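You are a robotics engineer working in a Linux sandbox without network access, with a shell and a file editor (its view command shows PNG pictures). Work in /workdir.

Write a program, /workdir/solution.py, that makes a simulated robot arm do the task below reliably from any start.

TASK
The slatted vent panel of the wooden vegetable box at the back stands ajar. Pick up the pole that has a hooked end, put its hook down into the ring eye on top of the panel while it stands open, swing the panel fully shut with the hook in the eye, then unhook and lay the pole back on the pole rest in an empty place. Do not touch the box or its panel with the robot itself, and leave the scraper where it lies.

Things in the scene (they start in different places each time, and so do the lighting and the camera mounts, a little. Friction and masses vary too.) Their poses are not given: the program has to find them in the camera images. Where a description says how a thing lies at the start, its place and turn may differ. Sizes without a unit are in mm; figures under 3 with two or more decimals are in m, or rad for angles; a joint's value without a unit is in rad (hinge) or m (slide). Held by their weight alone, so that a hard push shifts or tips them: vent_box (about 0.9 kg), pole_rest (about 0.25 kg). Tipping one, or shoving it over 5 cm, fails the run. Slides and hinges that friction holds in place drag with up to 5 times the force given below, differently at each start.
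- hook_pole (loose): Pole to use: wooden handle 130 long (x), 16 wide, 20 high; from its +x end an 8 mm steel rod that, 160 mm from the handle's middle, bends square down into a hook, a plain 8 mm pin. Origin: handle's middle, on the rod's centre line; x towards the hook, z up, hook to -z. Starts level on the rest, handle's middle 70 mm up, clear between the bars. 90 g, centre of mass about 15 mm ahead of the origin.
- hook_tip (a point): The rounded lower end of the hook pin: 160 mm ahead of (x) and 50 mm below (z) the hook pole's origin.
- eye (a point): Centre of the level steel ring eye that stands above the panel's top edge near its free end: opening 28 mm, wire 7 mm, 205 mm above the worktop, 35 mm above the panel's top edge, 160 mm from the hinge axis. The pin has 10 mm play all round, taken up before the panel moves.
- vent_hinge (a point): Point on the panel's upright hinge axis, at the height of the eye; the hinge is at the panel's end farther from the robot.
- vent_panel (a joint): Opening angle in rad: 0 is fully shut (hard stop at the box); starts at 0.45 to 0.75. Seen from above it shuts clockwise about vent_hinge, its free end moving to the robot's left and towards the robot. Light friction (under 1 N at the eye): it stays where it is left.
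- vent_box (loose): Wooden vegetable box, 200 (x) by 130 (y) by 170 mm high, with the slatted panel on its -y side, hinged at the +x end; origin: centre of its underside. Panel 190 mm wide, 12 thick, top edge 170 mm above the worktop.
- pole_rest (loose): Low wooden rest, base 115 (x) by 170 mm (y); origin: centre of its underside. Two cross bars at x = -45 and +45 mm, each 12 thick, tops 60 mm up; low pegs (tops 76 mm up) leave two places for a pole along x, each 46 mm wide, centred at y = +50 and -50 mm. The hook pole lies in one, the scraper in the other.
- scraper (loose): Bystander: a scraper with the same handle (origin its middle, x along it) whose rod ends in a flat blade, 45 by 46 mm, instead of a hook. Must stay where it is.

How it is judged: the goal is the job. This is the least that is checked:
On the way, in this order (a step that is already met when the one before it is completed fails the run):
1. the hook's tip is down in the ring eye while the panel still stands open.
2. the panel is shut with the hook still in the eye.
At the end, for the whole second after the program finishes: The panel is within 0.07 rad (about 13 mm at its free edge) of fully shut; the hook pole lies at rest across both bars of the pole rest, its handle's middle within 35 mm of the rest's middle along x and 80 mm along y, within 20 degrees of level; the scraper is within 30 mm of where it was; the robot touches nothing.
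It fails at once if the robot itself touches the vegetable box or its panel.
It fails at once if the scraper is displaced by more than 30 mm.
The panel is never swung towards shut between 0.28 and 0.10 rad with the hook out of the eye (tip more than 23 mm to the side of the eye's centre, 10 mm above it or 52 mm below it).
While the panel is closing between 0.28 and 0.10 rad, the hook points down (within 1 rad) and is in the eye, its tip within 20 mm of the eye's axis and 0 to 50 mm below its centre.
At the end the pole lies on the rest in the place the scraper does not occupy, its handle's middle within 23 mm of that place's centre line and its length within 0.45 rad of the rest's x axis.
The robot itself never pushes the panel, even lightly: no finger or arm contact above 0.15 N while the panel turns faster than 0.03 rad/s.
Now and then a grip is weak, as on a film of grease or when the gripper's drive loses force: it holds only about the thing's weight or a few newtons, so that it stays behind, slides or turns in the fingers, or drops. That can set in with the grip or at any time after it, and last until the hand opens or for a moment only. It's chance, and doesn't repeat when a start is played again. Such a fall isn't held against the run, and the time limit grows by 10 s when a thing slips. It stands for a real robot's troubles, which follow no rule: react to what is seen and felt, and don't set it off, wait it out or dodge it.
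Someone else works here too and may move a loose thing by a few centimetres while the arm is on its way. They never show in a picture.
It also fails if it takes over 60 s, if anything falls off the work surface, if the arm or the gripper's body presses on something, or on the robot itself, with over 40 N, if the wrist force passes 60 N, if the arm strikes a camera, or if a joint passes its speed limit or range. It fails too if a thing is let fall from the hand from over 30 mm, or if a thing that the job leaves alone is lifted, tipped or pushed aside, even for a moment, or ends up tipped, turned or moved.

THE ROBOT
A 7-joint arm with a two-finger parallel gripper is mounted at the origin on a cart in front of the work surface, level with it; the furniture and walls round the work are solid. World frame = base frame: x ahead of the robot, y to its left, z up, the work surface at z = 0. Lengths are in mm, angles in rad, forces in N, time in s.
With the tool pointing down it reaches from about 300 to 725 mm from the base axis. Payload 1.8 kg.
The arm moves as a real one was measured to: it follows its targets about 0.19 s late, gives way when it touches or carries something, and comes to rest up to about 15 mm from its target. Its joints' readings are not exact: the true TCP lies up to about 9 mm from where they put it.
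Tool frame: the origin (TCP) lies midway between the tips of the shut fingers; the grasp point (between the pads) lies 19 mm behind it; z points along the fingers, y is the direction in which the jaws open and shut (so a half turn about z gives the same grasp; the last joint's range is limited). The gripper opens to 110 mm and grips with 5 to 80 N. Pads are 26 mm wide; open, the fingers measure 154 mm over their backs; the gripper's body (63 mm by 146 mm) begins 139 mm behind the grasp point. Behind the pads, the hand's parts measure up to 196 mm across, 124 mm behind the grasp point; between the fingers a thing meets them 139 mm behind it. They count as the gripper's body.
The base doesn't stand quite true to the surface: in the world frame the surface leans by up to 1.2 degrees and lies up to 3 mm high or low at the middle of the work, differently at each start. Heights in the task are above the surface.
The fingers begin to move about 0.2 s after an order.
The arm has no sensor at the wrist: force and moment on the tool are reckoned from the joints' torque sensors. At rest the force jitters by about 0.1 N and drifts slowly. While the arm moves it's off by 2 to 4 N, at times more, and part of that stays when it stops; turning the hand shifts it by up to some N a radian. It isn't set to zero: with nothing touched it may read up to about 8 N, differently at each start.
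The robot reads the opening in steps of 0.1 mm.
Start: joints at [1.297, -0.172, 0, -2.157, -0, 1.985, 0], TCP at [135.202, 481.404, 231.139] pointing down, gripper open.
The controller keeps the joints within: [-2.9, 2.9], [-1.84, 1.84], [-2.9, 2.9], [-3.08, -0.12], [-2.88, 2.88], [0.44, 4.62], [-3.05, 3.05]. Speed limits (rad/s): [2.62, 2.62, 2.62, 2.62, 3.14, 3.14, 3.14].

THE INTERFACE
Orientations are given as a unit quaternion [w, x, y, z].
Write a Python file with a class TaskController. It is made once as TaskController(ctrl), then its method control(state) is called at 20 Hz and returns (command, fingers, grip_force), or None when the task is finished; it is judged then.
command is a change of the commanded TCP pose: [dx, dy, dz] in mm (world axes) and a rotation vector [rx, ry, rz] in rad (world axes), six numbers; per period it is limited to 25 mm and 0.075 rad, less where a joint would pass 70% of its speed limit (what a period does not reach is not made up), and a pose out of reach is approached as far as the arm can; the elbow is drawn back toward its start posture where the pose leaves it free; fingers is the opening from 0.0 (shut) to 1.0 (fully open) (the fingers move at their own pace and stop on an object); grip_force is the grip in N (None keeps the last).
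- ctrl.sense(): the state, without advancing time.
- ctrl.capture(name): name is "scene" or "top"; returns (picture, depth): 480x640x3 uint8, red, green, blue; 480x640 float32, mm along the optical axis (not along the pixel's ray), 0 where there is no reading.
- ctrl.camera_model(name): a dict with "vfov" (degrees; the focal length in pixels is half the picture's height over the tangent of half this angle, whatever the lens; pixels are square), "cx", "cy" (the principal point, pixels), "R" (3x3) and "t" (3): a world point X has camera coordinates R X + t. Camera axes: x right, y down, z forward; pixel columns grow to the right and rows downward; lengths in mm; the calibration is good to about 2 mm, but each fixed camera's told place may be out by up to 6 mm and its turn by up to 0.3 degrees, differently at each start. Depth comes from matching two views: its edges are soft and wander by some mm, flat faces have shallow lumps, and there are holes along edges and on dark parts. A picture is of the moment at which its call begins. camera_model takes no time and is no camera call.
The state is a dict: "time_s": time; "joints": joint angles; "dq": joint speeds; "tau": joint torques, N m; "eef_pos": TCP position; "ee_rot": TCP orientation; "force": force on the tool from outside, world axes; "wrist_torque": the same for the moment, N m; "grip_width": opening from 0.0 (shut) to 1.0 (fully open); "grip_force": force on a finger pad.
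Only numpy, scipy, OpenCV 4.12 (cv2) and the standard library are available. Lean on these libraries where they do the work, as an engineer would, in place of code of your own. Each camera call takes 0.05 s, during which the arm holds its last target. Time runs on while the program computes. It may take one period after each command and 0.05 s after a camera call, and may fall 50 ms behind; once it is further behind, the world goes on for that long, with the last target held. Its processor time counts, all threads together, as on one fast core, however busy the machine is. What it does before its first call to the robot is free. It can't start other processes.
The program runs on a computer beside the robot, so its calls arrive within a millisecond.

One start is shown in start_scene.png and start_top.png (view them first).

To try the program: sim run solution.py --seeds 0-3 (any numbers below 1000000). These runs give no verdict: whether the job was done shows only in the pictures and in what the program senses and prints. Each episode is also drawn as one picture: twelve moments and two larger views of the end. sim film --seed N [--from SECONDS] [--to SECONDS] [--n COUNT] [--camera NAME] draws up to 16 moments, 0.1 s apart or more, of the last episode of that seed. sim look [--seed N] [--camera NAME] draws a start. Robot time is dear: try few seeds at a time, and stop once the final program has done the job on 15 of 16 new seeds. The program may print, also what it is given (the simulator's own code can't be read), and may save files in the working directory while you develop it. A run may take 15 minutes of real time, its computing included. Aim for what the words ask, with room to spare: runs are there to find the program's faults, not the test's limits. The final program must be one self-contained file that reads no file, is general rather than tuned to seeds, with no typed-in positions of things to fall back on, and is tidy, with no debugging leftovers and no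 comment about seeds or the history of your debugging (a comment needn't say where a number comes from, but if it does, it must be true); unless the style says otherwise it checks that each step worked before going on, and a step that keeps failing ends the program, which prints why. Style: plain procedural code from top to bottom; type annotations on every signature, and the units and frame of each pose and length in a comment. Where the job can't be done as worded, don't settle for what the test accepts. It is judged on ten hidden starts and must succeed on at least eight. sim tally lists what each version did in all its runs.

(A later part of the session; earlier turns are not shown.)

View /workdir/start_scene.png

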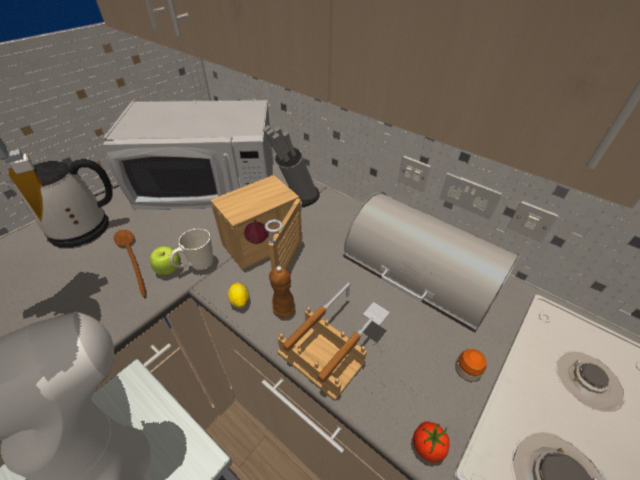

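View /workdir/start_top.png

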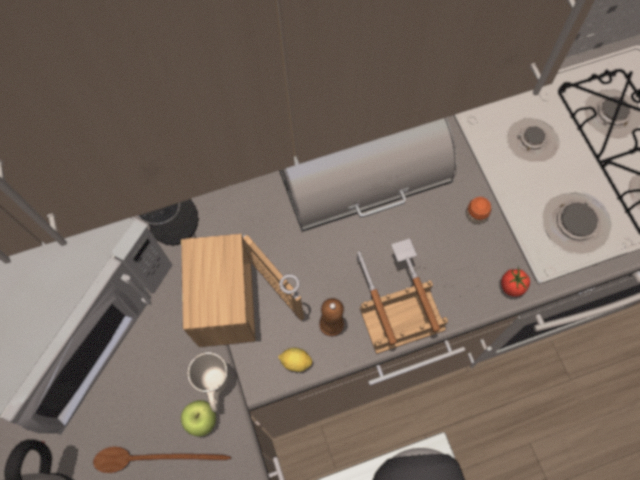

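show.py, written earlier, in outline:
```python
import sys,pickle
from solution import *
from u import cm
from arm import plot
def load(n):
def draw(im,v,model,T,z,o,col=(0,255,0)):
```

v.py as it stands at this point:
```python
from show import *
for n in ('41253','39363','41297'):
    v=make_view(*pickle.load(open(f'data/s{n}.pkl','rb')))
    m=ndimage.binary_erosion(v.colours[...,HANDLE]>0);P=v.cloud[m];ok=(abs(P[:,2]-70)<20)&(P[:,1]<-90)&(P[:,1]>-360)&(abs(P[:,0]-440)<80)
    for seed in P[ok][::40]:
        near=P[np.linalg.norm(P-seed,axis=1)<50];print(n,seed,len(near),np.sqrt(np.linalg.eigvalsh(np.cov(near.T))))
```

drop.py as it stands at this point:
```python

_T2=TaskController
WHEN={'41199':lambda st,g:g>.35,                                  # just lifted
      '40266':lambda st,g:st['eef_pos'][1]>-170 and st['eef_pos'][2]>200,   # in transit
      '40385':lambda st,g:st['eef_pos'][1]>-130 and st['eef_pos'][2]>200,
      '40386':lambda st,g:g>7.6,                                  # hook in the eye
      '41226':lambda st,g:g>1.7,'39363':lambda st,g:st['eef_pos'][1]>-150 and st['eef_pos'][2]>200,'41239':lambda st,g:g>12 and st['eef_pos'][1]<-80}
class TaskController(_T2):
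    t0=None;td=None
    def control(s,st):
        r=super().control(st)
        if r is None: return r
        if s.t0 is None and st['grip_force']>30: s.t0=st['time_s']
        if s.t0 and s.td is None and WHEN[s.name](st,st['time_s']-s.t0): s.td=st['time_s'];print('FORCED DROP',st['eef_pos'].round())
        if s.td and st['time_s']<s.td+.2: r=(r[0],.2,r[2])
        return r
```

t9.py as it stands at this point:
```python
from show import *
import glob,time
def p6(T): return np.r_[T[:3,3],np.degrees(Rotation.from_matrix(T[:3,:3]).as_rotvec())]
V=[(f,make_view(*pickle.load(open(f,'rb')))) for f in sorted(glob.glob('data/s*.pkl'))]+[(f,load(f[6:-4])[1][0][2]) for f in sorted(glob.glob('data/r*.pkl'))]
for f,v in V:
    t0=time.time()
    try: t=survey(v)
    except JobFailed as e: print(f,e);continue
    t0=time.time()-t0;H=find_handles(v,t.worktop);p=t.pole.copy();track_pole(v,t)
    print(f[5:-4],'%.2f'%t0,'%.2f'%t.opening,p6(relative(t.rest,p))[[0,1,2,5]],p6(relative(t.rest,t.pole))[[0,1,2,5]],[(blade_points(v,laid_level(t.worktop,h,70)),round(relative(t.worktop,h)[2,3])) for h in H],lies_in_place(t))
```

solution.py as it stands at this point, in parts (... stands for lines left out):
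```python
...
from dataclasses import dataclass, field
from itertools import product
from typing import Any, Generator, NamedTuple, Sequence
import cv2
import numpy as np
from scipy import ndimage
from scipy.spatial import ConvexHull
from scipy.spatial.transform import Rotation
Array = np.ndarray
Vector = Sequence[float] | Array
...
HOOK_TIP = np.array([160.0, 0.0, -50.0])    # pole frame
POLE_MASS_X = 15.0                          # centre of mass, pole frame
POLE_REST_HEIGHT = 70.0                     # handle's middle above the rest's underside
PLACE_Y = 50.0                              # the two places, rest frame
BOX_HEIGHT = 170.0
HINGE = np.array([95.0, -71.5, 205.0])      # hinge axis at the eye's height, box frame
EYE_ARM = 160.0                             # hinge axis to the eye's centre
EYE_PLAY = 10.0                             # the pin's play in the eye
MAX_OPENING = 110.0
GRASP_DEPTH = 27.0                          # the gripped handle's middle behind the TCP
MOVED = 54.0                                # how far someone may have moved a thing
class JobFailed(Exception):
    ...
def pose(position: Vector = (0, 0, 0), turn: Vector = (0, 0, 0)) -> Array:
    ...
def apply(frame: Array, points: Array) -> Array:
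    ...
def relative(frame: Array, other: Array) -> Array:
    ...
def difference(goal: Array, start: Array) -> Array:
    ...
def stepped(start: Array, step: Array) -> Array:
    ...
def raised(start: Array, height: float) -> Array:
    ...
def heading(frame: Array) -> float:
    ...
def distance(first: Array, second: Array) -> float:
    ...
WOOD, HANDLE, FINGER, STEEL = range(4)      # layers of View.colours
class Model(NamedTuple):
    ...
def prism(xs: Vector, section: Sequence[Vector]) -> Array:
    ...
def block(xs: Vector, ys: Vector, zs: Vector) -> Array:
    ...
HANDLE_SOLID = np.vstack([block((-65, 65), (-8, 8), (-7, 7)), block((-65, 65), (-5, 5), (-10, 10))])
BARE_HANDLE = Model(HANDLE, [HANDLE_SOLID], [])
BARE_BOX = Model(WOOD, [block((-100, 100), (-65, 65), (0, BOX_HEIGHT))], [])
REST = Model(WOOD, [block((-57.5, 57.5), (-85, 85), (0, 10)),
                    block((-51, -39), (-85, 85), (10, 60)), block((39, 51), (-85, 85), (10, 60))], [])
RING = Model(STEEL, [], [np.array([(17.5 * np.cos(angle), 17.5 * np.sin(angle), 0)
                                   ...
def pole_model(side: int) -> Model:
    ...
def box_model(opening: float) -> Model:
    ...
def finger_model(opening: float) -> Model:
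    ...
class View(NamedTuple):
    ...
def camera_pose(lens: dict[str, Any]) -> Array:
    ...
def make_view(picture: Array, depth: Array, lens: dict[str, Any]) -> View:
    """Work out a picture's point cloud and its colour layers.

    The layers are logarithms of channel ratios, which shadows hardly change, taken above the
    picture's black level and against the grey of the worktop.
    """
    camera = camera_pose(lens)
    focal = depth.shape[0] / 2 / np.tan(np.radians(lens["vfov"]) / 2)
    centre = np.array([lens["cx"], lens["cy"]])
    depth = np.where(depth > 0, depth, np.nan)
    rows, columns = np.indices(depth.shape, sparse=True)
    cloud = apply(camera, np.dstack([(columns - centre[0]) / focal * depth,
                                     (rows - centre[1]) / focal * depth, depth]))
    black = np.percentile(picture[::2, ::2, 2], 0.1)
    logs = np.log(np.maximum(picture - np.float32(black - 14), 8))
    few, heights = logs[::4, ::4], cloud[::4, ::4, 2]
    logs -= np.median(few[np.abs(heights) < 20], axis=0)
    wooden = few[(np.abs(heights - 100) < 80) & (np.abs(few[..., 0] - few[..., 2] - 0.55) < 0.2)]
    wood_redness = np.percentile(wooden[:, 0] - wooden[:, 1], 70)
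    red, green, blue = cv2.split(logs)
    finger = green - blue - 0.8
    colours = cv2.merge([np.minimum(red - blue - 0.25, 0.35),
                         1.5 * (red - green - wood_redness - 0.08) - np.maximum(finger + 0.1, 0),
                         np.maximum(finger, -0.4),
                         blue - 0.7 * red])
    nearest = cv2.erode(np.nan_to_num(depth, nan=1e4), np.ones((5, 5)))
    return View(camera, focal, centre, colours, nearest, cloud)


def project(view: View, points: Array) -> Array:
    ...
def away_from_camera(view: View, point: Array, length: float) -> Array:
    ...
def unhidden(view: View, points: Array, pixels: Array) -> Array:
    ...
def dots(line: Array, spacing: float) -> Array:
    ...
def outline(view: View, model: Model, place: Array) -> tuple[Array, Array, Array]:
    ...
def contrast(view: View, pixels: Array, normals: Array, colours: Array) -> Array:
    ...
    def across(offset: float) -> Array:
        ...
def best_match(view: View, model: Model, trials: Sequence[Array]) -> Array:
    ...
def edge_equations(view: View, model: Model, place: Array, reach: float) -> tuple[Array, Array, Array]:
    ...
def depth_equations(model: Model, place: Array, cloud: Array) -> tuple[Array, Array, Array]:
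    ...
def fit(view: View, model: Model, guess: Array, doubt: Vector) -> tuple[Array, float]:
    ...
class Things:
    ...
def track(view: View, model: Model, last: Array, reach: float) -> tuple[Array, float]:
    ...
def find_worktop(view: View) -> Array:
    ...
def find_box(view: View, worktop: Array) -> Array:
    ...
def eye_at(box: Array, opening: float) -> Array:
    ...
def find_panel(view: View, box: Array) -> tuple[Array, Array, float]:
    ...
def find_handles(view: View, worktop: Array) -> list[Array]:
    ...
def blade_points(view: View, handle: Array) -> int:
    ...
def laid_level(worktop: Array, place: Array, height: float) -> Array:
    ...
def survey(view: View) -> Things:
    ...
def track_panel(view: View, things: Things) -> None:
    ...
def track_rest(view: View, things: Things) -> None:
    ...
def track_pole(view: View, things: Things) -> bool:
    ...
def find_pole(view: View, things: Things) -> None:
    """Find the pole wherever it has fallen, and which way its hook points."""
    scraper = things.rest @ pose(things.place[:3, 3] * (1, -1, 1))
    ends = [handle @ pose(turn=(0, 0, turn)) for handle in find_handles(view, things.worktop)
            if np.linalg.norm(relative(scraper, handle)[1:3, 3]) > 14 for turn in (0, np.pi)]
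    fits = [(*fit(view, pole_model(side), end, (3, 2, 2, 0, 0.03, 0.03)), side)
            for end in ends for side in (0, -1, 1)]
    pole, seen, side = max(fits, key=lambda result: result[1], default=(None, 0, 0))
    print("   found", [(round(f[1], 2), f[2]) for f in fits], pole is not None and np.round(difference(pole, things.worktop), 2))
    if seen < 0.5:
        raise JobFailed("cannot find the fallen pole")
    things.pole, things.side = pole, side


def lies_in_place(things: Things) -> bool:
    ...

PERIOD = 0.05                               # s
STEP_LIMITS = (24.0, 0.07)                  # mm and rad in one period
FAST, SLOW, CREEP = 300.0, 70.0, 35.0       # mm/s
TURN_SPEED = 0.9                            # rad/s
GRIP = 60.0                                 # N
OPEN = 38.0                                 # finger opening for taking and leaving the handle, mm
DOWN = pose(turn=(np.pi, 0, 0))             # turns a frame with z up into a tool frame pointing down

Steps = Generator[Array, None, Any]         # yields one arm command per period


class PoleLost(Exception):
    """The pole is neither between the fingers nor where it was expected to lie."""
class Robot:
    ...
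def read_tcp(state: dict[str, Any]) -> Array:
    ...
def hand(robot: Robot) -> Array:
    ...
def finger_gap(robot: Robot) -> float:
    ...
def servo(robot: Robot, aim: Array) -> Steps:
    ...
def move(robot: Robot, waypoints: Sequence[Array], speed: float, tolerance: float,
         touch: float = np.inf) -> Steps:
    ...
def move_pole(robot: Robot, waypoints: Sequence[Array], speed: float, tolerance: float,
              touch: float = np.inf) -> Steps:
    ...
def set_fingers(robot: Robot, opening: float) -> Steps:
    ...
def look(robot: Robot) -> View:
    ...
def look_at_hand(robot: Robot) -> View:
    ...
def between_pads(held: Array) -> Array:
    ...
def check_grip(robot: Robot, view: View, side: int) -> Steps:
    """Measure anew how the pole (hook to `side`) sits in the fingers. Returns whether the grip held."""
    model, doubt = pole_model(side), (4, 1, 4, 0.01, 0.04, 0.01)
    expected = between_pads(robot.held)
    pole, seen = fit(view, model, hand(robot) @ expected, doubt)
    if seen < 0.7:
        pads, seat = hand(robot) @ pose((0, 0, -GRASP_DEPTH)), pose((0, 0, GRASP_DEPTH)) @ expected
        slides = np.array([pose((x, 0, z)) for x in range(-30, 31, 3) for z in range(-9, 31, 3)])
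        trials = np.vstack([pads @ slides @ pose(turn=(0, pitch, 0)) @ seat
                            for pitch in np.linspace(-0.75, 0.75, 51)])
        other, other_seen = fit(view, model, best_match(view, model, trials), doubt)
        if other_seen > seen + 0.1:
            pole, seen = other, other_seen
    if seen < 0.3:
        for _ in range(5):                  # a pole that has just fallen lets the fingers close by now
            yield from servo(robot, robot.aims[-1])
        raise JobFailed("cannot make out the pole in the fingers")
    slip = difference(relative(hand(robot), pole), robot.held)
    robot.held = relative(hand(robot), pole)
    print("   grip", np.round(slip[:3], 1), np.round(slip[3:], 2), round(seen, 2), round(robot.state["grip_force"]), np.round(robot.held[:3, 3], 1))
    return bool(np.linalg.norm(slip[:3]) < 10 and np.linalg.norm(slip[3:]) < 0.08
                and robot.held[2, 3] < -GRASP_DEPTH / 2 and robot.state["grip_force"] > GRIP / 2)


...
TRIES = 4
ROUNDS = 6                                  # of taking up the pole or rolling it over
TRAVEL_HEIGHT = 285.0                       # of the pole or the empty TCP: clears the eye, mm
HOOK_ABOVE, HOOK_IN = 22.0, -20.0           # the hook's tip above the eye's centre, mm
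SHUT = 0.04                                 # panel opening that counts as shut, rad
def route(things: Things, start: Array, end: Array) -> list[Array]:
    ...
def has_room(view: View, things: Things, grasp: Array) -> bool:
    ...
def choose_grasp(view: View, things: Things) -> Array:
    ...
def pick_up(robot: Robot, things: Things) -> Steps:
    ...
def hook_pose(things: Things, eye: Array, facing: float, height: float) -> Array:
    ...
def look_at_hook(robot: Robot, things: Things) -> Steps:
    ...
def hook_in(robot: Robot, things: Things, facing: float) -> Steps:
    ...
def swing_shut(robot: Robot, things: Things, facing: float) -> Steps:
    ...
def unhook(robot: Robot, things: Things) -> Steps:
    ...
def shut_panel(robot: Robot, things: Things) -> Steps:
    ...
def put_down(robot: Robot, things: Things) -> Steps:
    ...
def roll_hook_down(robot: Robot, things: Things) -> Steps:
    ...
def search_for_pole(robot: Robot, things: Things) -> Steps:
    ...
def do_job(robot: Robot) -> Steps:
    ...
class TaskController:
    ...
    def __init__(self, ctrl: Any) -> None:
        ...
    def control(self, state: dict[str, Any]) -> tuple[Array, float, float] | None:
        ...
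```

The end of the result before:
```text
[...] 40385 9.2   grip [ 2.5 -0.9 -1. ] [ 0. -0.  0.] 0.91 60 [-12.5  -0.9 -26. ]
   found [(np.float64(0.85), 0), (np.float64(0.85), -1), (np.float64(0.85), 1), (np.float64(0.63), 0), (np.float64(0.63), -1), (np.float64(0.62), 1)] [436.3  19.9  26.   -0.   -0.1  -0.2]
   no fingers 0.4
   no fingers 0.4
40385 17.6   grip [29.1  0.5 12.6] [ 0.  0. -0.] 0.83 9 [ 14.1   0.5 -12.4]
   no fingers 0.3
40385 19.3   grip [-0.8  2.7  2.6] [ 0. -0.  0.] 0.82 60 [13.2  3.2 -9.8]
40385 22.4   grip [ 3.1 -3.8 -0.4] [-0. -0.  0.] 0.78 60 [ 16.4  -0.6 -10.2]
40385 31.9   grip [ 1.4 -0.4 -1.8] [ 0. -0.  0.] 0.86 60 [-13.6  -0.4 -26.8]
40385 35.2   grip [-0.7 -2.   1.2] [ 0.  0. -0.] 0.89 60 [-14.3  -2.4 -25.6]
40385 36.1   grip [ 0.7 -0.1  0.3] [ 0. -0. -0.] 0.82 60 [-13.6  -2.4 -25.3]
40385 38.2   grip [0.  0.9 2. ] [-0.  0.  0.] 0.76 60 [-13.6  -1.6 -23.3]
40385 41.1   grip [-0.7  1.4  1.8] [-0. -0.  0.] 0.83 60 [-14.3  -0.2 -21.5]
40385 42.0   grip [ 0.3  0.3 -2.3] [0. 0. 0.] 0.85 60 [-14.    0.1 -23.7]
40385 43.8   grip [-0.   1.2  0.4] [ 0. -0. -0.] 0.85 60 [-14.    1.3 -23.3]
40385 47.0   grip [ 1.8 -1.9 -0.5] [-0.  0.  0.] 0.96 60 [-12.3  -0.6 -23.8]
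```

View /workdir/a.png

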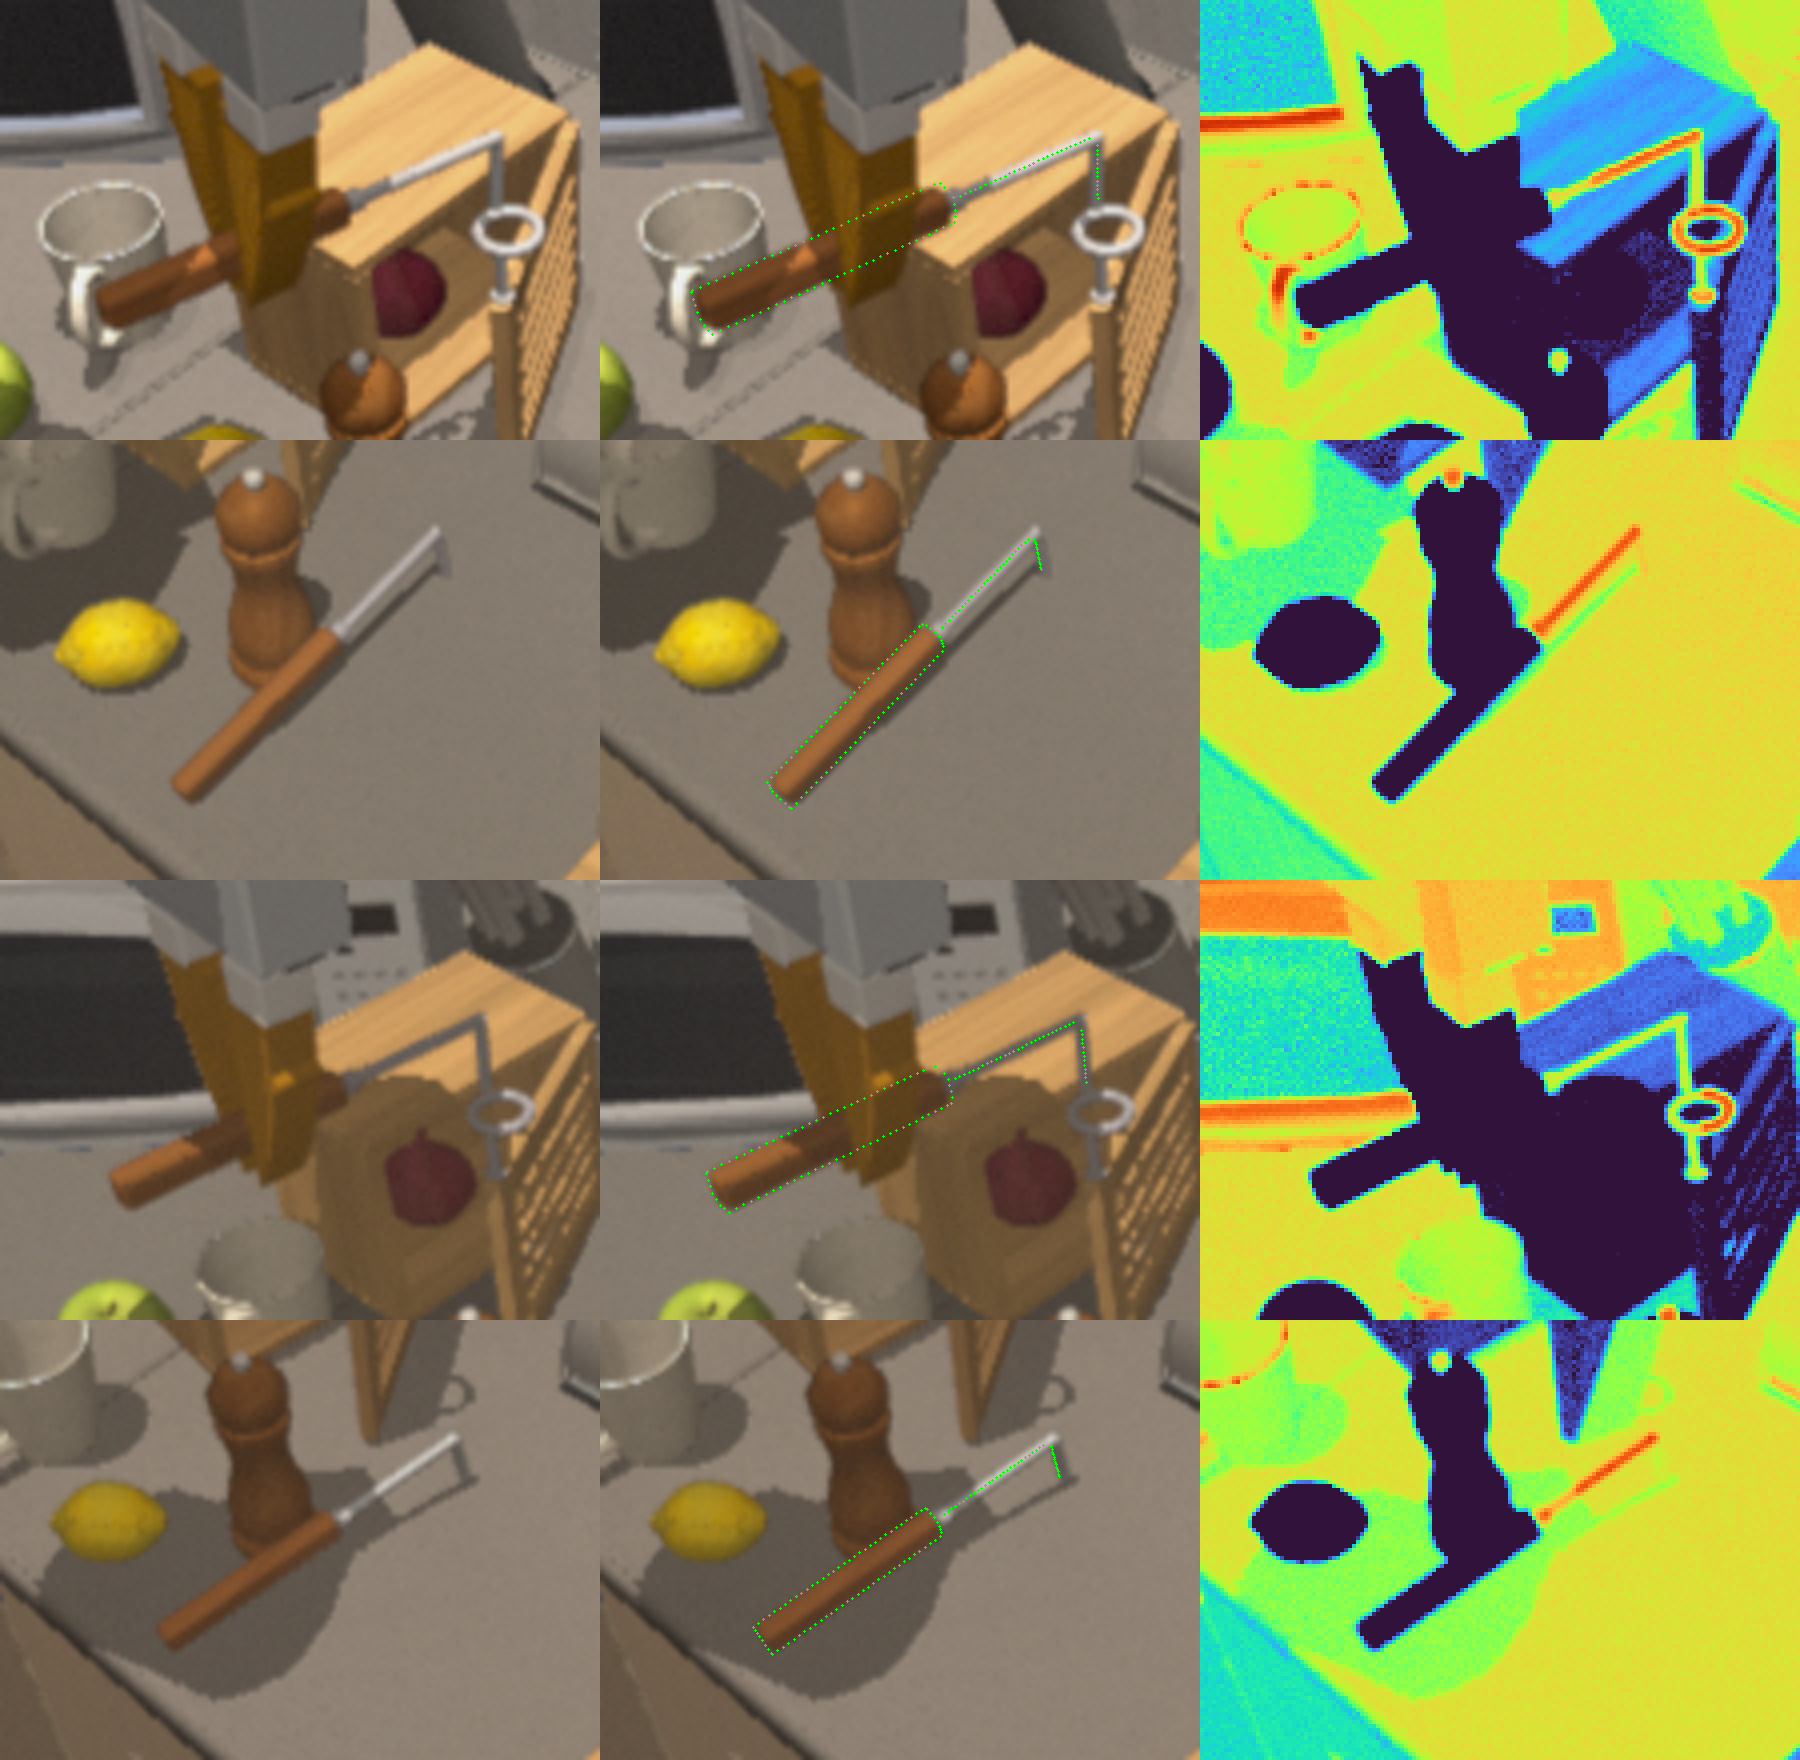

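```bash
cd /workdir; python3 - <<'E'
s=open('solution.py').read()
def rep(a,b):
    global s
    assert a in s,a
    s=s.replace(a,b)
rep("""    pole, seen, side = max(fits, key=lambda result: result[1], default=(None, 0, 0))
""","""    # A hook that points down lies in the rod's shade, so the other sides must show clearly better.
    pole, seen, side = max(fits, key=lambda found: found[1] - 0.04 * abs(found[2]), default=(None, 0, 0))
""")
rep("[(round(f[1], 2), f[2]) for f in fits]","[(round(float(f[1]), 2), f[2]) for f in fits]")
rep("""    return bool(np.linalg.norm(slip[:3]) < 10 and np.linalg.norm(slip[3:]) < 0.08
                and robot.held[2, 3] < -GRASP_DEPTH / 2 and robot.state["grip_force"] > GRIP / 2)
""","""    firm = (np.linalg.norm(slip[:3]) < 10 and np.linalg.norm(slip[3:]) < 0.08
            and robot.state["grip_force"] > 0.7 * GRIP)
    usable = robot.held[2, 3] < -8 and abs(robot.held[2, 0]) < 0.25
    if not firm:
        print("The grip is weak or the pole has slipped.")
    return usable and (firm or robot.state["time_s"] > LAST_REGRIP)
""")
rep('''sits in the fingers. Returns whether the grip held."""''','''sits in the fingers.

    Returns whether to go on with this grip: it has held, or it will do and time is too short for another.
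    """''')
rep("DOWN = pose","LAST_REGRIP = 27.0                          # s: later on, gripping afresh would overrun the time allowed\nDOWN = pose")
open('solution.py','w').write(s)
E
cat > drop2.py <<'E'

_sp=shut_panel;_first=[True]
def shut_panel(robot,things):
    n=_ctl[0].name
    if _first[0] and n in('41239','39392'):
        _first[0]=False;sg=1 if n=='41239' else -1
        goal=things.rest@pose((0,185,75),(0,0,.25*sg))
        yield from move_pole(robot,route(things,hand(robot)@robot.held,raised(goal,60)),FAST,30)
        yield from move_pole(robot,[raised(goal,10)@pose(turn=(sg*.45,0,0))],FAST,30)
        print('FORCED DROP');raise PoleLost
    yield from _sp(robot,things)
E
sed -i "s/'41239':lambda st,g:g>12 and st\['eef_pos'\]\[1\]<-80/'41239':lambda st,g:0,'39392':lambda st,g:0,'41121':lambda st,g:g>6 and st['eef_pos'][1]>85/" drop.py
cat solution.py hook.py drop.py drop2.py > dev.py; sim run dev.py --seeds 42,22,16
```

```text
seed 42: stopped at 60.00 s: out of time (60.0 s, 7.17 s of it while the program computed)
  peaks (forces smoothed over 0.04 s; joint_speed as a share of its limit): {'wrist_N': 6.9, 'joint_speed': 0.43}
  printed:
    log 41239
    4.9    pick [ -0.3  -3.5 -65.4] [0.1 3.3 1.3] [ 6.9 51.  68.9]
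    7.5    pick [ 3.  -0.7  1.4] [0.5 2.4 0.5] [ 7.2 50.8 68.5]
    9.3    grip [-0.1 -0.8  0.6] [0.   0.03 0.  ] 0.9 26 [-10.4  -0.8 -27.3]
    9.3 The grip is weak or the pole has slipped.
    12.3    placed [-0.92  0.22 -0.71 -0.    0.   -0.  ]
    13.7    pick [ -3.2  -0.  -66.7] [0.7 3.7 1.3] [-1.4 50.5 68.8]
    15.5    pick [-1.8  1.3 -1.4] [-0.1  2.4  2. ] [-1.2 50.6 68.3]
    17.3    grip [ 0.1 -0.8  1.7] [ 0. -0.  0.] 0.88 60 [-14.2  -0.8 -23.7]
    21.2 FORCED DROP
    21.2 The pole has got away; looking for it.
    24.0    found [(0.87, 0), (0.98, -1), (0.88, 1), (0.64, 0), (0.67, -1), (0.68, 1)] [467.1  -73.42   5.95   0.    -0.01   0.27]
    27.1    pick [ -5.6  -0.8 -65.8] [-0.9  2.7  1.3] [  2.7 219.8   6.8]
    29.8    pick [-1.2  1.3 -3.1] [-1.4  1.2  0.8] [  2.9 219.9   6.5]
    31.7    grip [-1.2 -0.2  0. ] [-0.    0.05  0.  ] 0.89 60 [-16.6  -0.2  -3.1]
    34.6    grip [ 2.9 -0.8  2. ] [ 0.   -0.03  0.  ] 0.94 60 [-13.7  -1.   -1.1]
    38.7    placed [-2.5  -0.83 -0.64  0.   -0.    0.01]
    46.2    found [(0.89, 0), (0.89, -1), (0.89, 1), (0.67, 0), (0.64, -1), (0.75, 1)] [ 435.28 -249.37   65.96   -0.      0.02    0.12]
    49.5    pick [ -2.7  -2.7 -65. ] [0.1 3.8 1.4] [-14.8  41.6  68.5]
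    51.3    pick [-0.6  1.   1.6] [0.1 2.4 1. ] [-15.3  41.5  68.8]
    53.2    grip [ 1.8 -1.   1.2] [0.   0.02 0.  ] 0.96 60 [-13.8  -1.  -27.3]
    56.4    grip [-2.  -1.9 -0.9] [ 0. -0.  0.] 0.9 60 [-15.7  -2.9 -28.2]
    56.4    tip [-0.1  4.7 21.1] 0.701 [-0.5  2.2  1.3] [615.  213.6   4.1]
    57.3    grip [ 0.   1.3 -0.2] [-0.   -0.01 -0.  ] 0.86 60 [-15.7  -1.6 -28.4]
    57.3    tip [ 0.7  0.7 21.2] 0.701 [0.  3.4 1.3] [614.8 213.    4.5]
    59.3    grip [ 1.4  0.5 -1.6] [ 0. -0. -0.] 0.74 60 [-14.3  -1.1 -30. ]
    59.3    tip [ -3.2  -0.5 -17.8] 0.703 [-1.5  2.6  0.1] [616.1 214.6   3.3]
seed 22: stopped at 60.00 s: out of time (60.0 s, 7.17 s of it while the program computed)
  peaks (forces smoothed over 0.04 s; joint_speed as a share of its limit): {'wrist_N': 3.36, 'joint_speed': 0.37}
  printed:
    log 39392
    5.1    no fingers 0.4875
    5.1    pick [ -0.6  -0.9 -62.8] [0. 0. 0.] [  2.  -49.7  69.3]
    7.6    pick [-8.  -5.1  3.6] [-8.5  6.3 -1.9] [  2.6 -49.6  69.3]
    8.8    pick [ 0.4  0.1 -0.8] [-8.7  6.2 -2.1] [  1.7 -49.6  69.2]
    10.6    grip [ 0.7 -0.3  0.4] [ 0.   -0.01  0.  ] 0.82 20 [-13.1  -0.3 -28.6]
    10.6 The grip is weak or the pole has slipped.
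    13.5    placed [-1.77  1.56 -0.41 -0.   -0.   -0.02]
    14.8    pick [ -2.   -1.5 -64.3] [-8.   7.3 -4.5] [ -2.4 -48.8  69. ]
    16.7    pick [-1.   0.9 -1.6] [-8.1  6.6 -3.9] [ -2.7 -48.8  69. ]
    18.4    grip [ 0.  -0.2  0.1] [ 0.   -0.02  0.  ] 0.92 60 [-15.   -0.2 -25.1]
    22.6 FORCED DROP
    22.6 The pole has got away; looking for it.
    25.4    found [(0.87, 0), (0.92, -1), (0.93, 1), (0.63, 0), (0.67, -1), (0.67, 1)] [ 475.81 -138.86    2.49   -0.      0.01   -0.44]
    28.5    no fingers 0.18309859154929578
    28.5    pick [ -3.1  -0.4 -68.1] [-8.1  6.4 -4.7] [  1.3 155.2   6.4]
    30.3    no fingers 0.09433962264150944
    30.3    pick [-2.  -0.1 -1.5] [-8.1  6.4 -4.7] [  2.5 154.8   6.1]
    32.1    no fingers 0.20930232558139536
    32.1    grip [-0.3  1.  -0.8] [-0.    0.01  0.  ] 0.95 60 [-14.    1.   -4.4]
    35.0    grip [ 2.  -1.4  2.2] [0.   0.01 0.  ] 0.98 60 [-12.   -0.4  -2.2]
    39.4    placed [ 0.55 -1.42 -0.96 -0.   -0.   -0.01]
    47.5    found [(0.81, 0), (0.59, -1), (0.57, 1), (0.61, 0), (0.51, -1), (0.46, 1)] [ 423.99 -329.7    65.47   -0.01   -0.01   -0.44]
    51.1    pick [ -6.   -0.9 -67. ] [-7.2  7.2 -3.9] [-10.5 -44.   68.4]
    53.0    no fingers 0.4246575342465753
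    53.0    pick [-0.7 -0.5  0.7] [-7.2  7.2 -3.9] [-10.8 -44.   68.3]
    54.9    grip [0.4 0.3 0.4] [ 0. -0.  0.] 0.9 60 [-15.    0.3 -27.3]
    58.4    grip [-1.8 -0.9 -1.3] [ 0.   -0.01 -0.01] 0.87 60 [-16.8  -0.7 -28.6]
    58.4    tip [ 2.7  4.5 19.4] 0.583 [-6.9  6.5 -3.5] [643.4 128.3  -6. ]
    59.3    grip [-3.   0.2  0.8] [-0.    0.    0.01] 0.84 60 [-19.8  -0.5 -27.7]
    59.3    tip [-1.1  0.7 21.5] 0.585 [-6.5  6.3 -2.4] [643.4 128.3  -5.9]
seed 16: ran (21.27 s, 2.92 s of it while the program computed)
  peaks (forces smoothed over 0.04 s; joint_speed as a share of its limit): {'wrist_N': 2.56, 'joint_speed': 0.27}
  printed:
    log 41121
    4.8    pick [ -1.2  -8.8 -60.3] [ 1.3  8.1 -3.9] [  0.2 -50.3  69. ]
    7.4    pick [ 0.9 -0.6  0.8] [ 0.4  7.6 -3.3] [  0.4 -49.6  68.8]
    9.2    grip [-0.  -1.1  0.8] [0. 0. 0.] 0.88 60 [-15.8  -1.1 -25.6]
    12.6    grip [-1.8 -0.5 -0.7] [ 0.   -0.   -0.01] 0.88 60 [-17.6  -1.6 -26.2]
    12.6    tip [-1.4  4.8 23.4] 0.522 [ 0.5  8.2 -0.5] [626.9 174.3  -3.2]
    13.5    grip [0.  0.4 1. ] [0. 0. 0.] 0.86 60 [-17.6  -1.2 -25.2]
    13.5    tip [-0.7 -0.9 23.4] 0.521 [0.1 8.2 0.7] [627.1 174.4  -3.3]
    15.5    grip [ 0.5 -0.7  0.5] [-0.    0.    0.01] 0.82 60 [-17.1  -1.8 -24.7]
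    15.5    tip [ -0.8  -0.8 -20. ] 0.512 [-0.6  7.3  0.8] [626.5 173.8  -3.2]
    16.9 FORCED DROP [401.  86. 206.]
    17.4 The pole has got away; looking for it.
    19.3    found [(0.86, 0), (0.84, -1), (0.84, 1), (0.81, 0), (0.8, -1), (0.8, 1)] [449.37  86.55  65.39  -0.13  -1.19  -0.18]
    19.9 Stopped: the fallen pole stands too steeply to be picked up.
seed 16 drawn, picture: /workdir/pics/film_63_16.png
seed 22 drawn, picture: /workdir/pics/film_63_22.png
seed 42 drawn, picture: /workdir/pics/film_63_42.png
3 run
```

```bash
cd /workdir; cat > v.py <<'E'
from show import *
rows=[]
for n,ts in (('39392',(5.1,30.3)),('40385',(17.6,)),('41121',(19.3,))):
    log,S=load(n)
    for st,pic,v in S:
        if not any(abs(st['time_s']-x)<.06 for x in ts): continue
        T=read_tcp(st);c=apply(T,np.array([30,0,-30.])) if n!='41121' else np.array([500,86,110.]);o=np.maximum(project(v,c).astype(int)-[75,55],0);sl=np.s_[o[1]:o[1]+120,o[0]:o[0]+150]
        ims=[cv2.resize(a[sl],None,fx=3,fy=3,interpolation=0) for a in (pic[...,::-1],cm(v.colours[...,1],-.5,.5),cm(v.colours[...,2],-.5,.5),cm(v.nearest,600,1000))]
        m=finger_model(st['grip_width']*110);F,q=fit(v,m,T,(6,6,6,.005,.005,.005));draw(ims[0],v,m,F,3,o);print(st['time_s'],F[:3,3]-T[:3,3],q);rows.append(np.hstack(ims))
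cv2.imwrite('a.png',np.vstack(rows))
E
python3 v.py; sim film --seed 22 --from 39 --to 45.5 --n 12
```

View /workdir/a.png

```text
5.0917 [-6.6  6.7 -4.6] 0.5
30.3 [-6.   7.  -0.6] 0.1346153846153846
17.5583 [-15.1  32.1 -11.1] 0.07692307692307693
19.275 [-0.5  9.7 -1.5] 0.9047619047619048
picture: /workdir/pics/part_0_22.png
```

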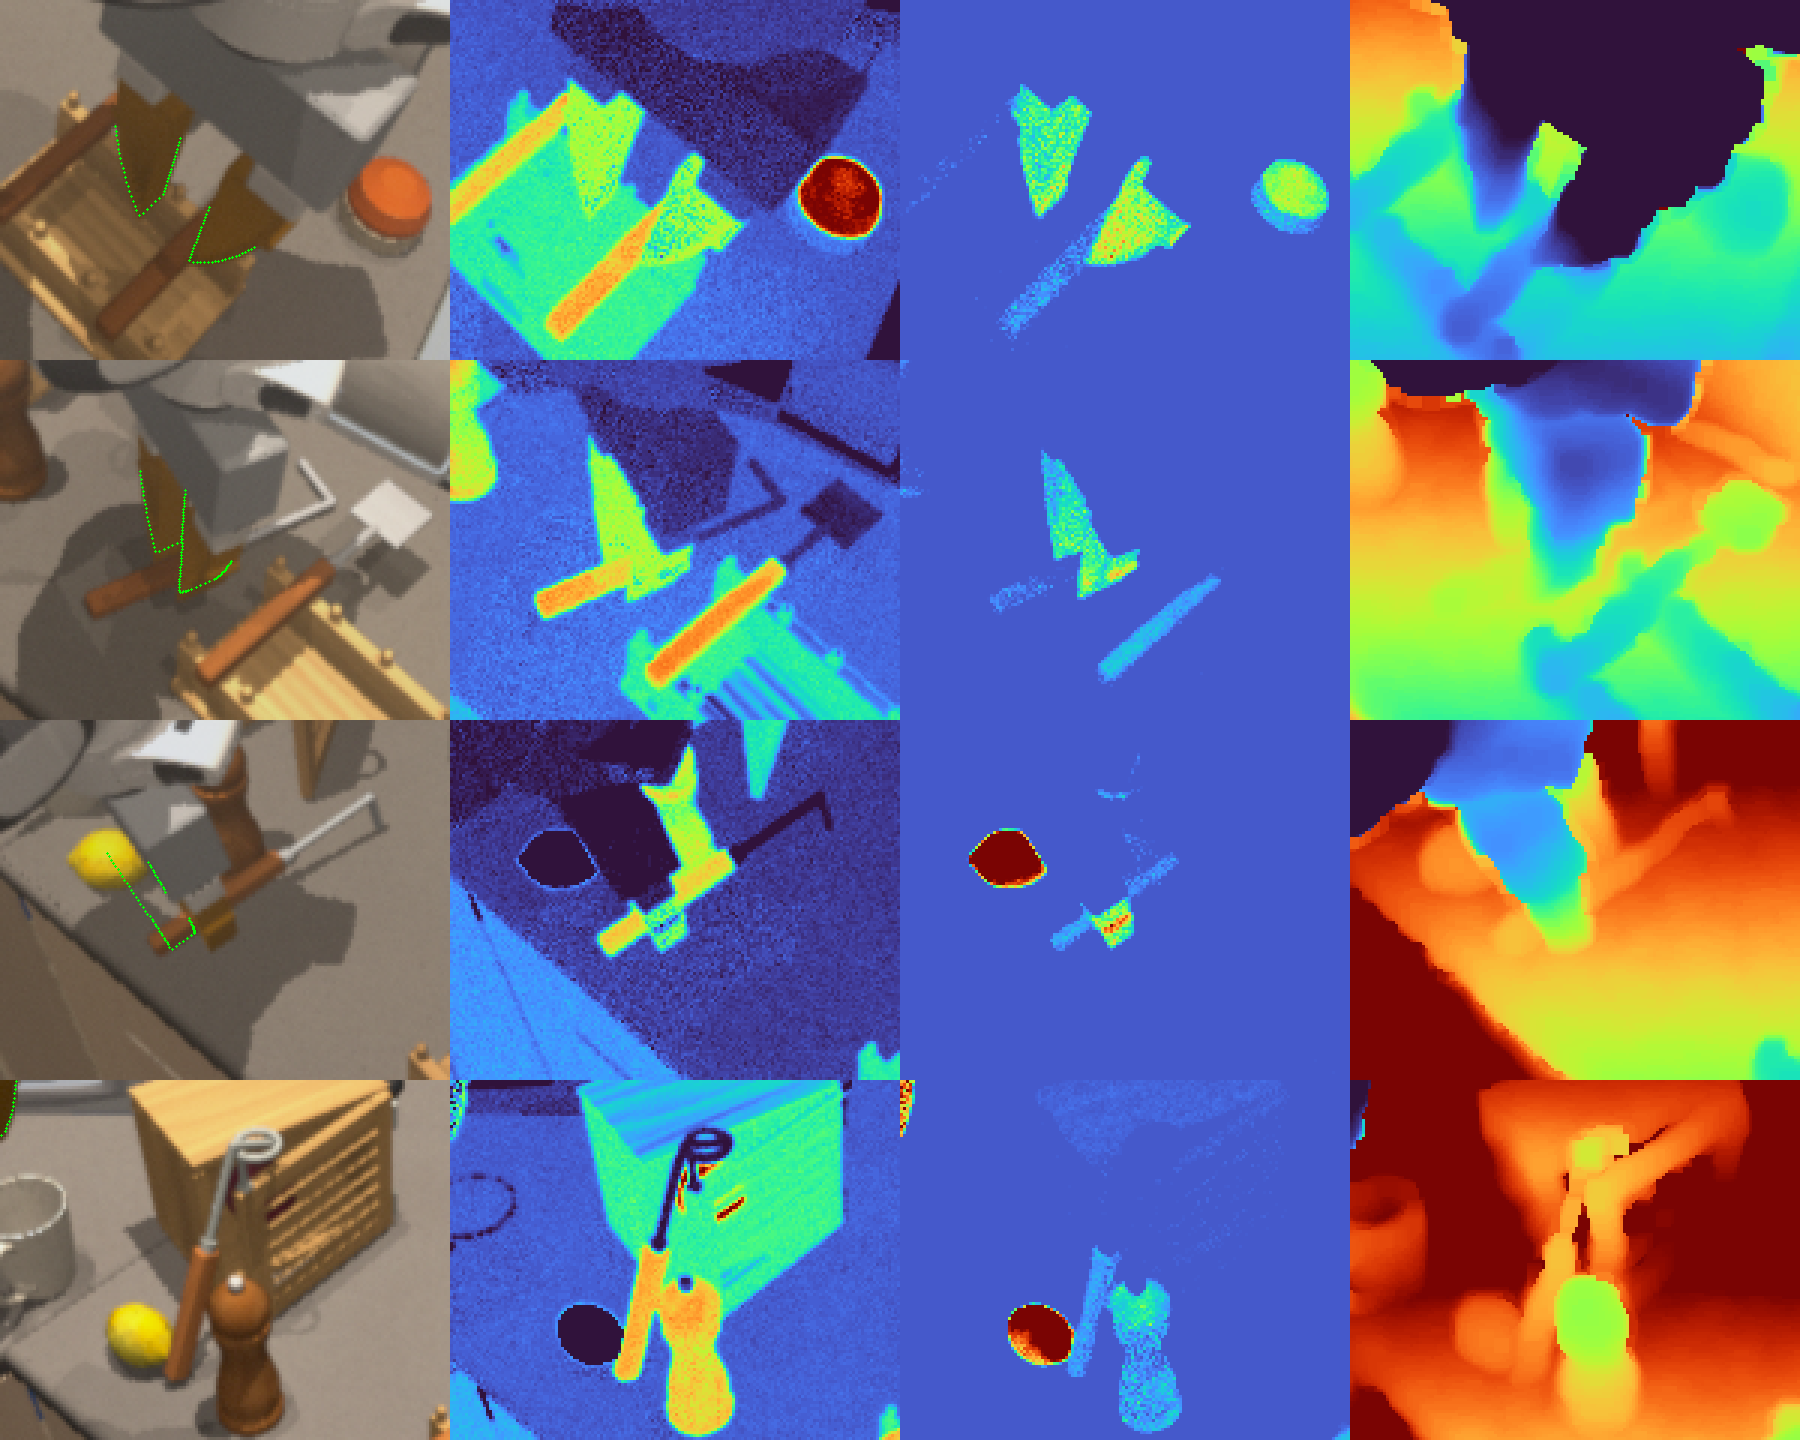

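```bash
cd /workdir; cat > t11.py <<'E'
from show import *
import solution,glob
def run(g):
    try:
        while True: next(g)
    except StopIteration as e: return e.value
solution.print=lambda *a:None
f0=solution.fit;Q=[]
def f(v,m,g,d):
    r=f0(v,m,g,d);Q.append((m.colour,r[1]));return r
solution.fit=f
for fn in sorted(glob.glob('data/r*.pkl')):
    log,S=load(fn[6:-4]);T=read_tcp(S[0][0]);r=Robot(None,S[0][0],[T]*3,T,T);a=[];b=[];o=[]
    for st,pic,v in S:
        if st['time_s']<2 or (st['eef_pos'][2]<30): continue
        r.state=st;solution.look=lambda robot:v;look_at_hand(r);a.append(Q[-1][1]);o.append(r.offset.copy())
        if st['grip_force']>15 and 12<st['grip_width']*110<15:
            if r.held is None: r.held=pose((-15,0,-25),(np.pi,0,0))
            run(check_grip(r,v,0));b.append(Q[-1][1])
        else: r.held=None
    print(fn[6:-4],'fingers first %.2f min %.2f mean %.2f'%(a[0],min(a),np.mean(a)),np.std(o,0),'pole min %.2f mean %.2f'%(min(b or [1]),np.mean(b or [1])))
E
python3 t11.py > old.txt
python3 - <<'E'
s=open('solution.py').read()
def rep(a,b):
    global s
    assert a in s,a
    s=s.replace(a,b)
rep("finger = green - blue - 0.8","finger = green - blue - 0.7 * (red - green) - 0.45")
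rep("np.maximum(finger + 0.1, 0),\n                         np.maximum(finger, -0.4),","np.maximum(finger + 0.05, 0),\n                         np.maximum(finger, -0.2),")
open('solution.py','w').write(s)
E
python3 t11.py > new.txt; paste old.txt new.txt | sed 's/fingers first//g; s/pole min//g;s/mean//g;s/min//g'
```

```text
38896  0.95  0.80  0.85 [1.  0.9 2. ]  0.75  0.85	38896  0.95  0.76  0.83 [0.9 0.9 1.8]  0.77  0.84
39392  0.50  0.17  0.60 [1.8 1.7 1.9]  0.82  0.88	39392  0.90  0.79  0.89 [0.9 0.6 2.1]  0.87  0.91
39460  0.96  0.79  0.89 [0.8 0.6 1. ]  0.82  0.88	39460  0.97  0.77  0.89 [0.8 0.6 1.2]  0.76  0.87
39472  0.96  0.76  0.89 [1.4 1.  2. ]  0.77  0.86	39472  0.96  0.78  0.87 [1.4 0.9 1.9]  0.77  0.86
39725  0.96  0.76  0.88 [0.8 0.7 2.7]  0.82  0.88	39725  0.95  0.76  0.88 [0.8 0.7 2.6]  0.81  0.88
39874  0.96  0.78  0.89 [0.6 0.4 1.5]  0.83  0.88	39874  0.97  0.80  0.90 [0.6 0.4 1.5]  0.82  0.89
39876  0.90  0.67  0.83 [0.6 0.9 1.1]  0.76  0.85	39876  0.90  0.48  0.82 [0.6 0.4 1.2]  0.76  0.85
39906  0.94  0.69  0.85 [0.9 2.1 1.5]  0.70  0.83	39906  0.93  0.71  0.84 [0.9 2.1 1.4]  0.72  0.82
40266  0.96  0.76  0.90 [1.  1.2 1.4]  0.79  0.85	40266  0.97  0.72  0.91 [1.  1.2 1.4]  0.79  0.85
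40385  0.89  0.40  0.75 [0.6 0.9 1.1]  0.76  0.85	40385  0.93  0.65  0.84 [0.7 0.8 1.1]  0.77  0.86
40386  0.90  0.69  0.84 [0.7 1.  1.8]  0.84  0.90	40386  0.91  0.69  0.83 [0.7 1.1 1.7]  0.83  0.91
40438  0.95  0.67  0.87 [1.1 1.  1.4]  0.79  0.85	40438  0.97  0.67  0.87 [1.2 1.  1.2]  0.78  0.87
40658  0.95  0.49  0.84 [0.6 0.5 1.1]  0.68  0.88	40658  0.93  0.79  0.90 [0.6 0.6 1.4]  0.68  0.88
40684  0.91  0.75  0.85 [0.9 1.  0.4]  0.68  0.83	40684  0.92  0.73  0.84 [0.9 1.1 0.4]  0.69  0.84
40718  0.89  0.60  0.85 [0.7 1.  2. ]  0.82  0.88	40718  0.91  0.69  0.87 [0.7 0.9 1.7]  0.83  0.88
41081  0.96  0.12  0.72 [0.7 0.8 0.6]  0.51  0.74	41081  0.95  0.16  0.73 [0.8 0.9 0.7]  0.50  0.74
41121  0.86  0.80  0.87 [0.9 0.4 1.8]  0.82  0.86	41121  0.87  0.78  0.87 [0.8 0.4 1.7]  0.81  0.86
41144  0.94  0.68  0.84 [0.9 0.9 1.7]  0.79  0.86	41144  0.99  0.66  0.85 [0.9 0.9 1.4]  0.79  0.87
41199  0.97  0.69  0.88 [1.7 1.6 2.4]  0.79  0.79	41199  0.97  0.67  0.88 [1.7 1.5 2.3]  0.79  0.79
41226  0.92  0.67  0.84 [0.8 1.5 2. ]  0.82  0.87	41226  0.92  0.69  0.85 [0.8 1.5 2. ]  0.81  0.86
41239  0.95  0.69  0.91 [0.5 0.7 0.6]  0.88  0.88	41239  0.95  0.69  0.90 [0.5 0.7 0.6]  0.88  0.88
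```

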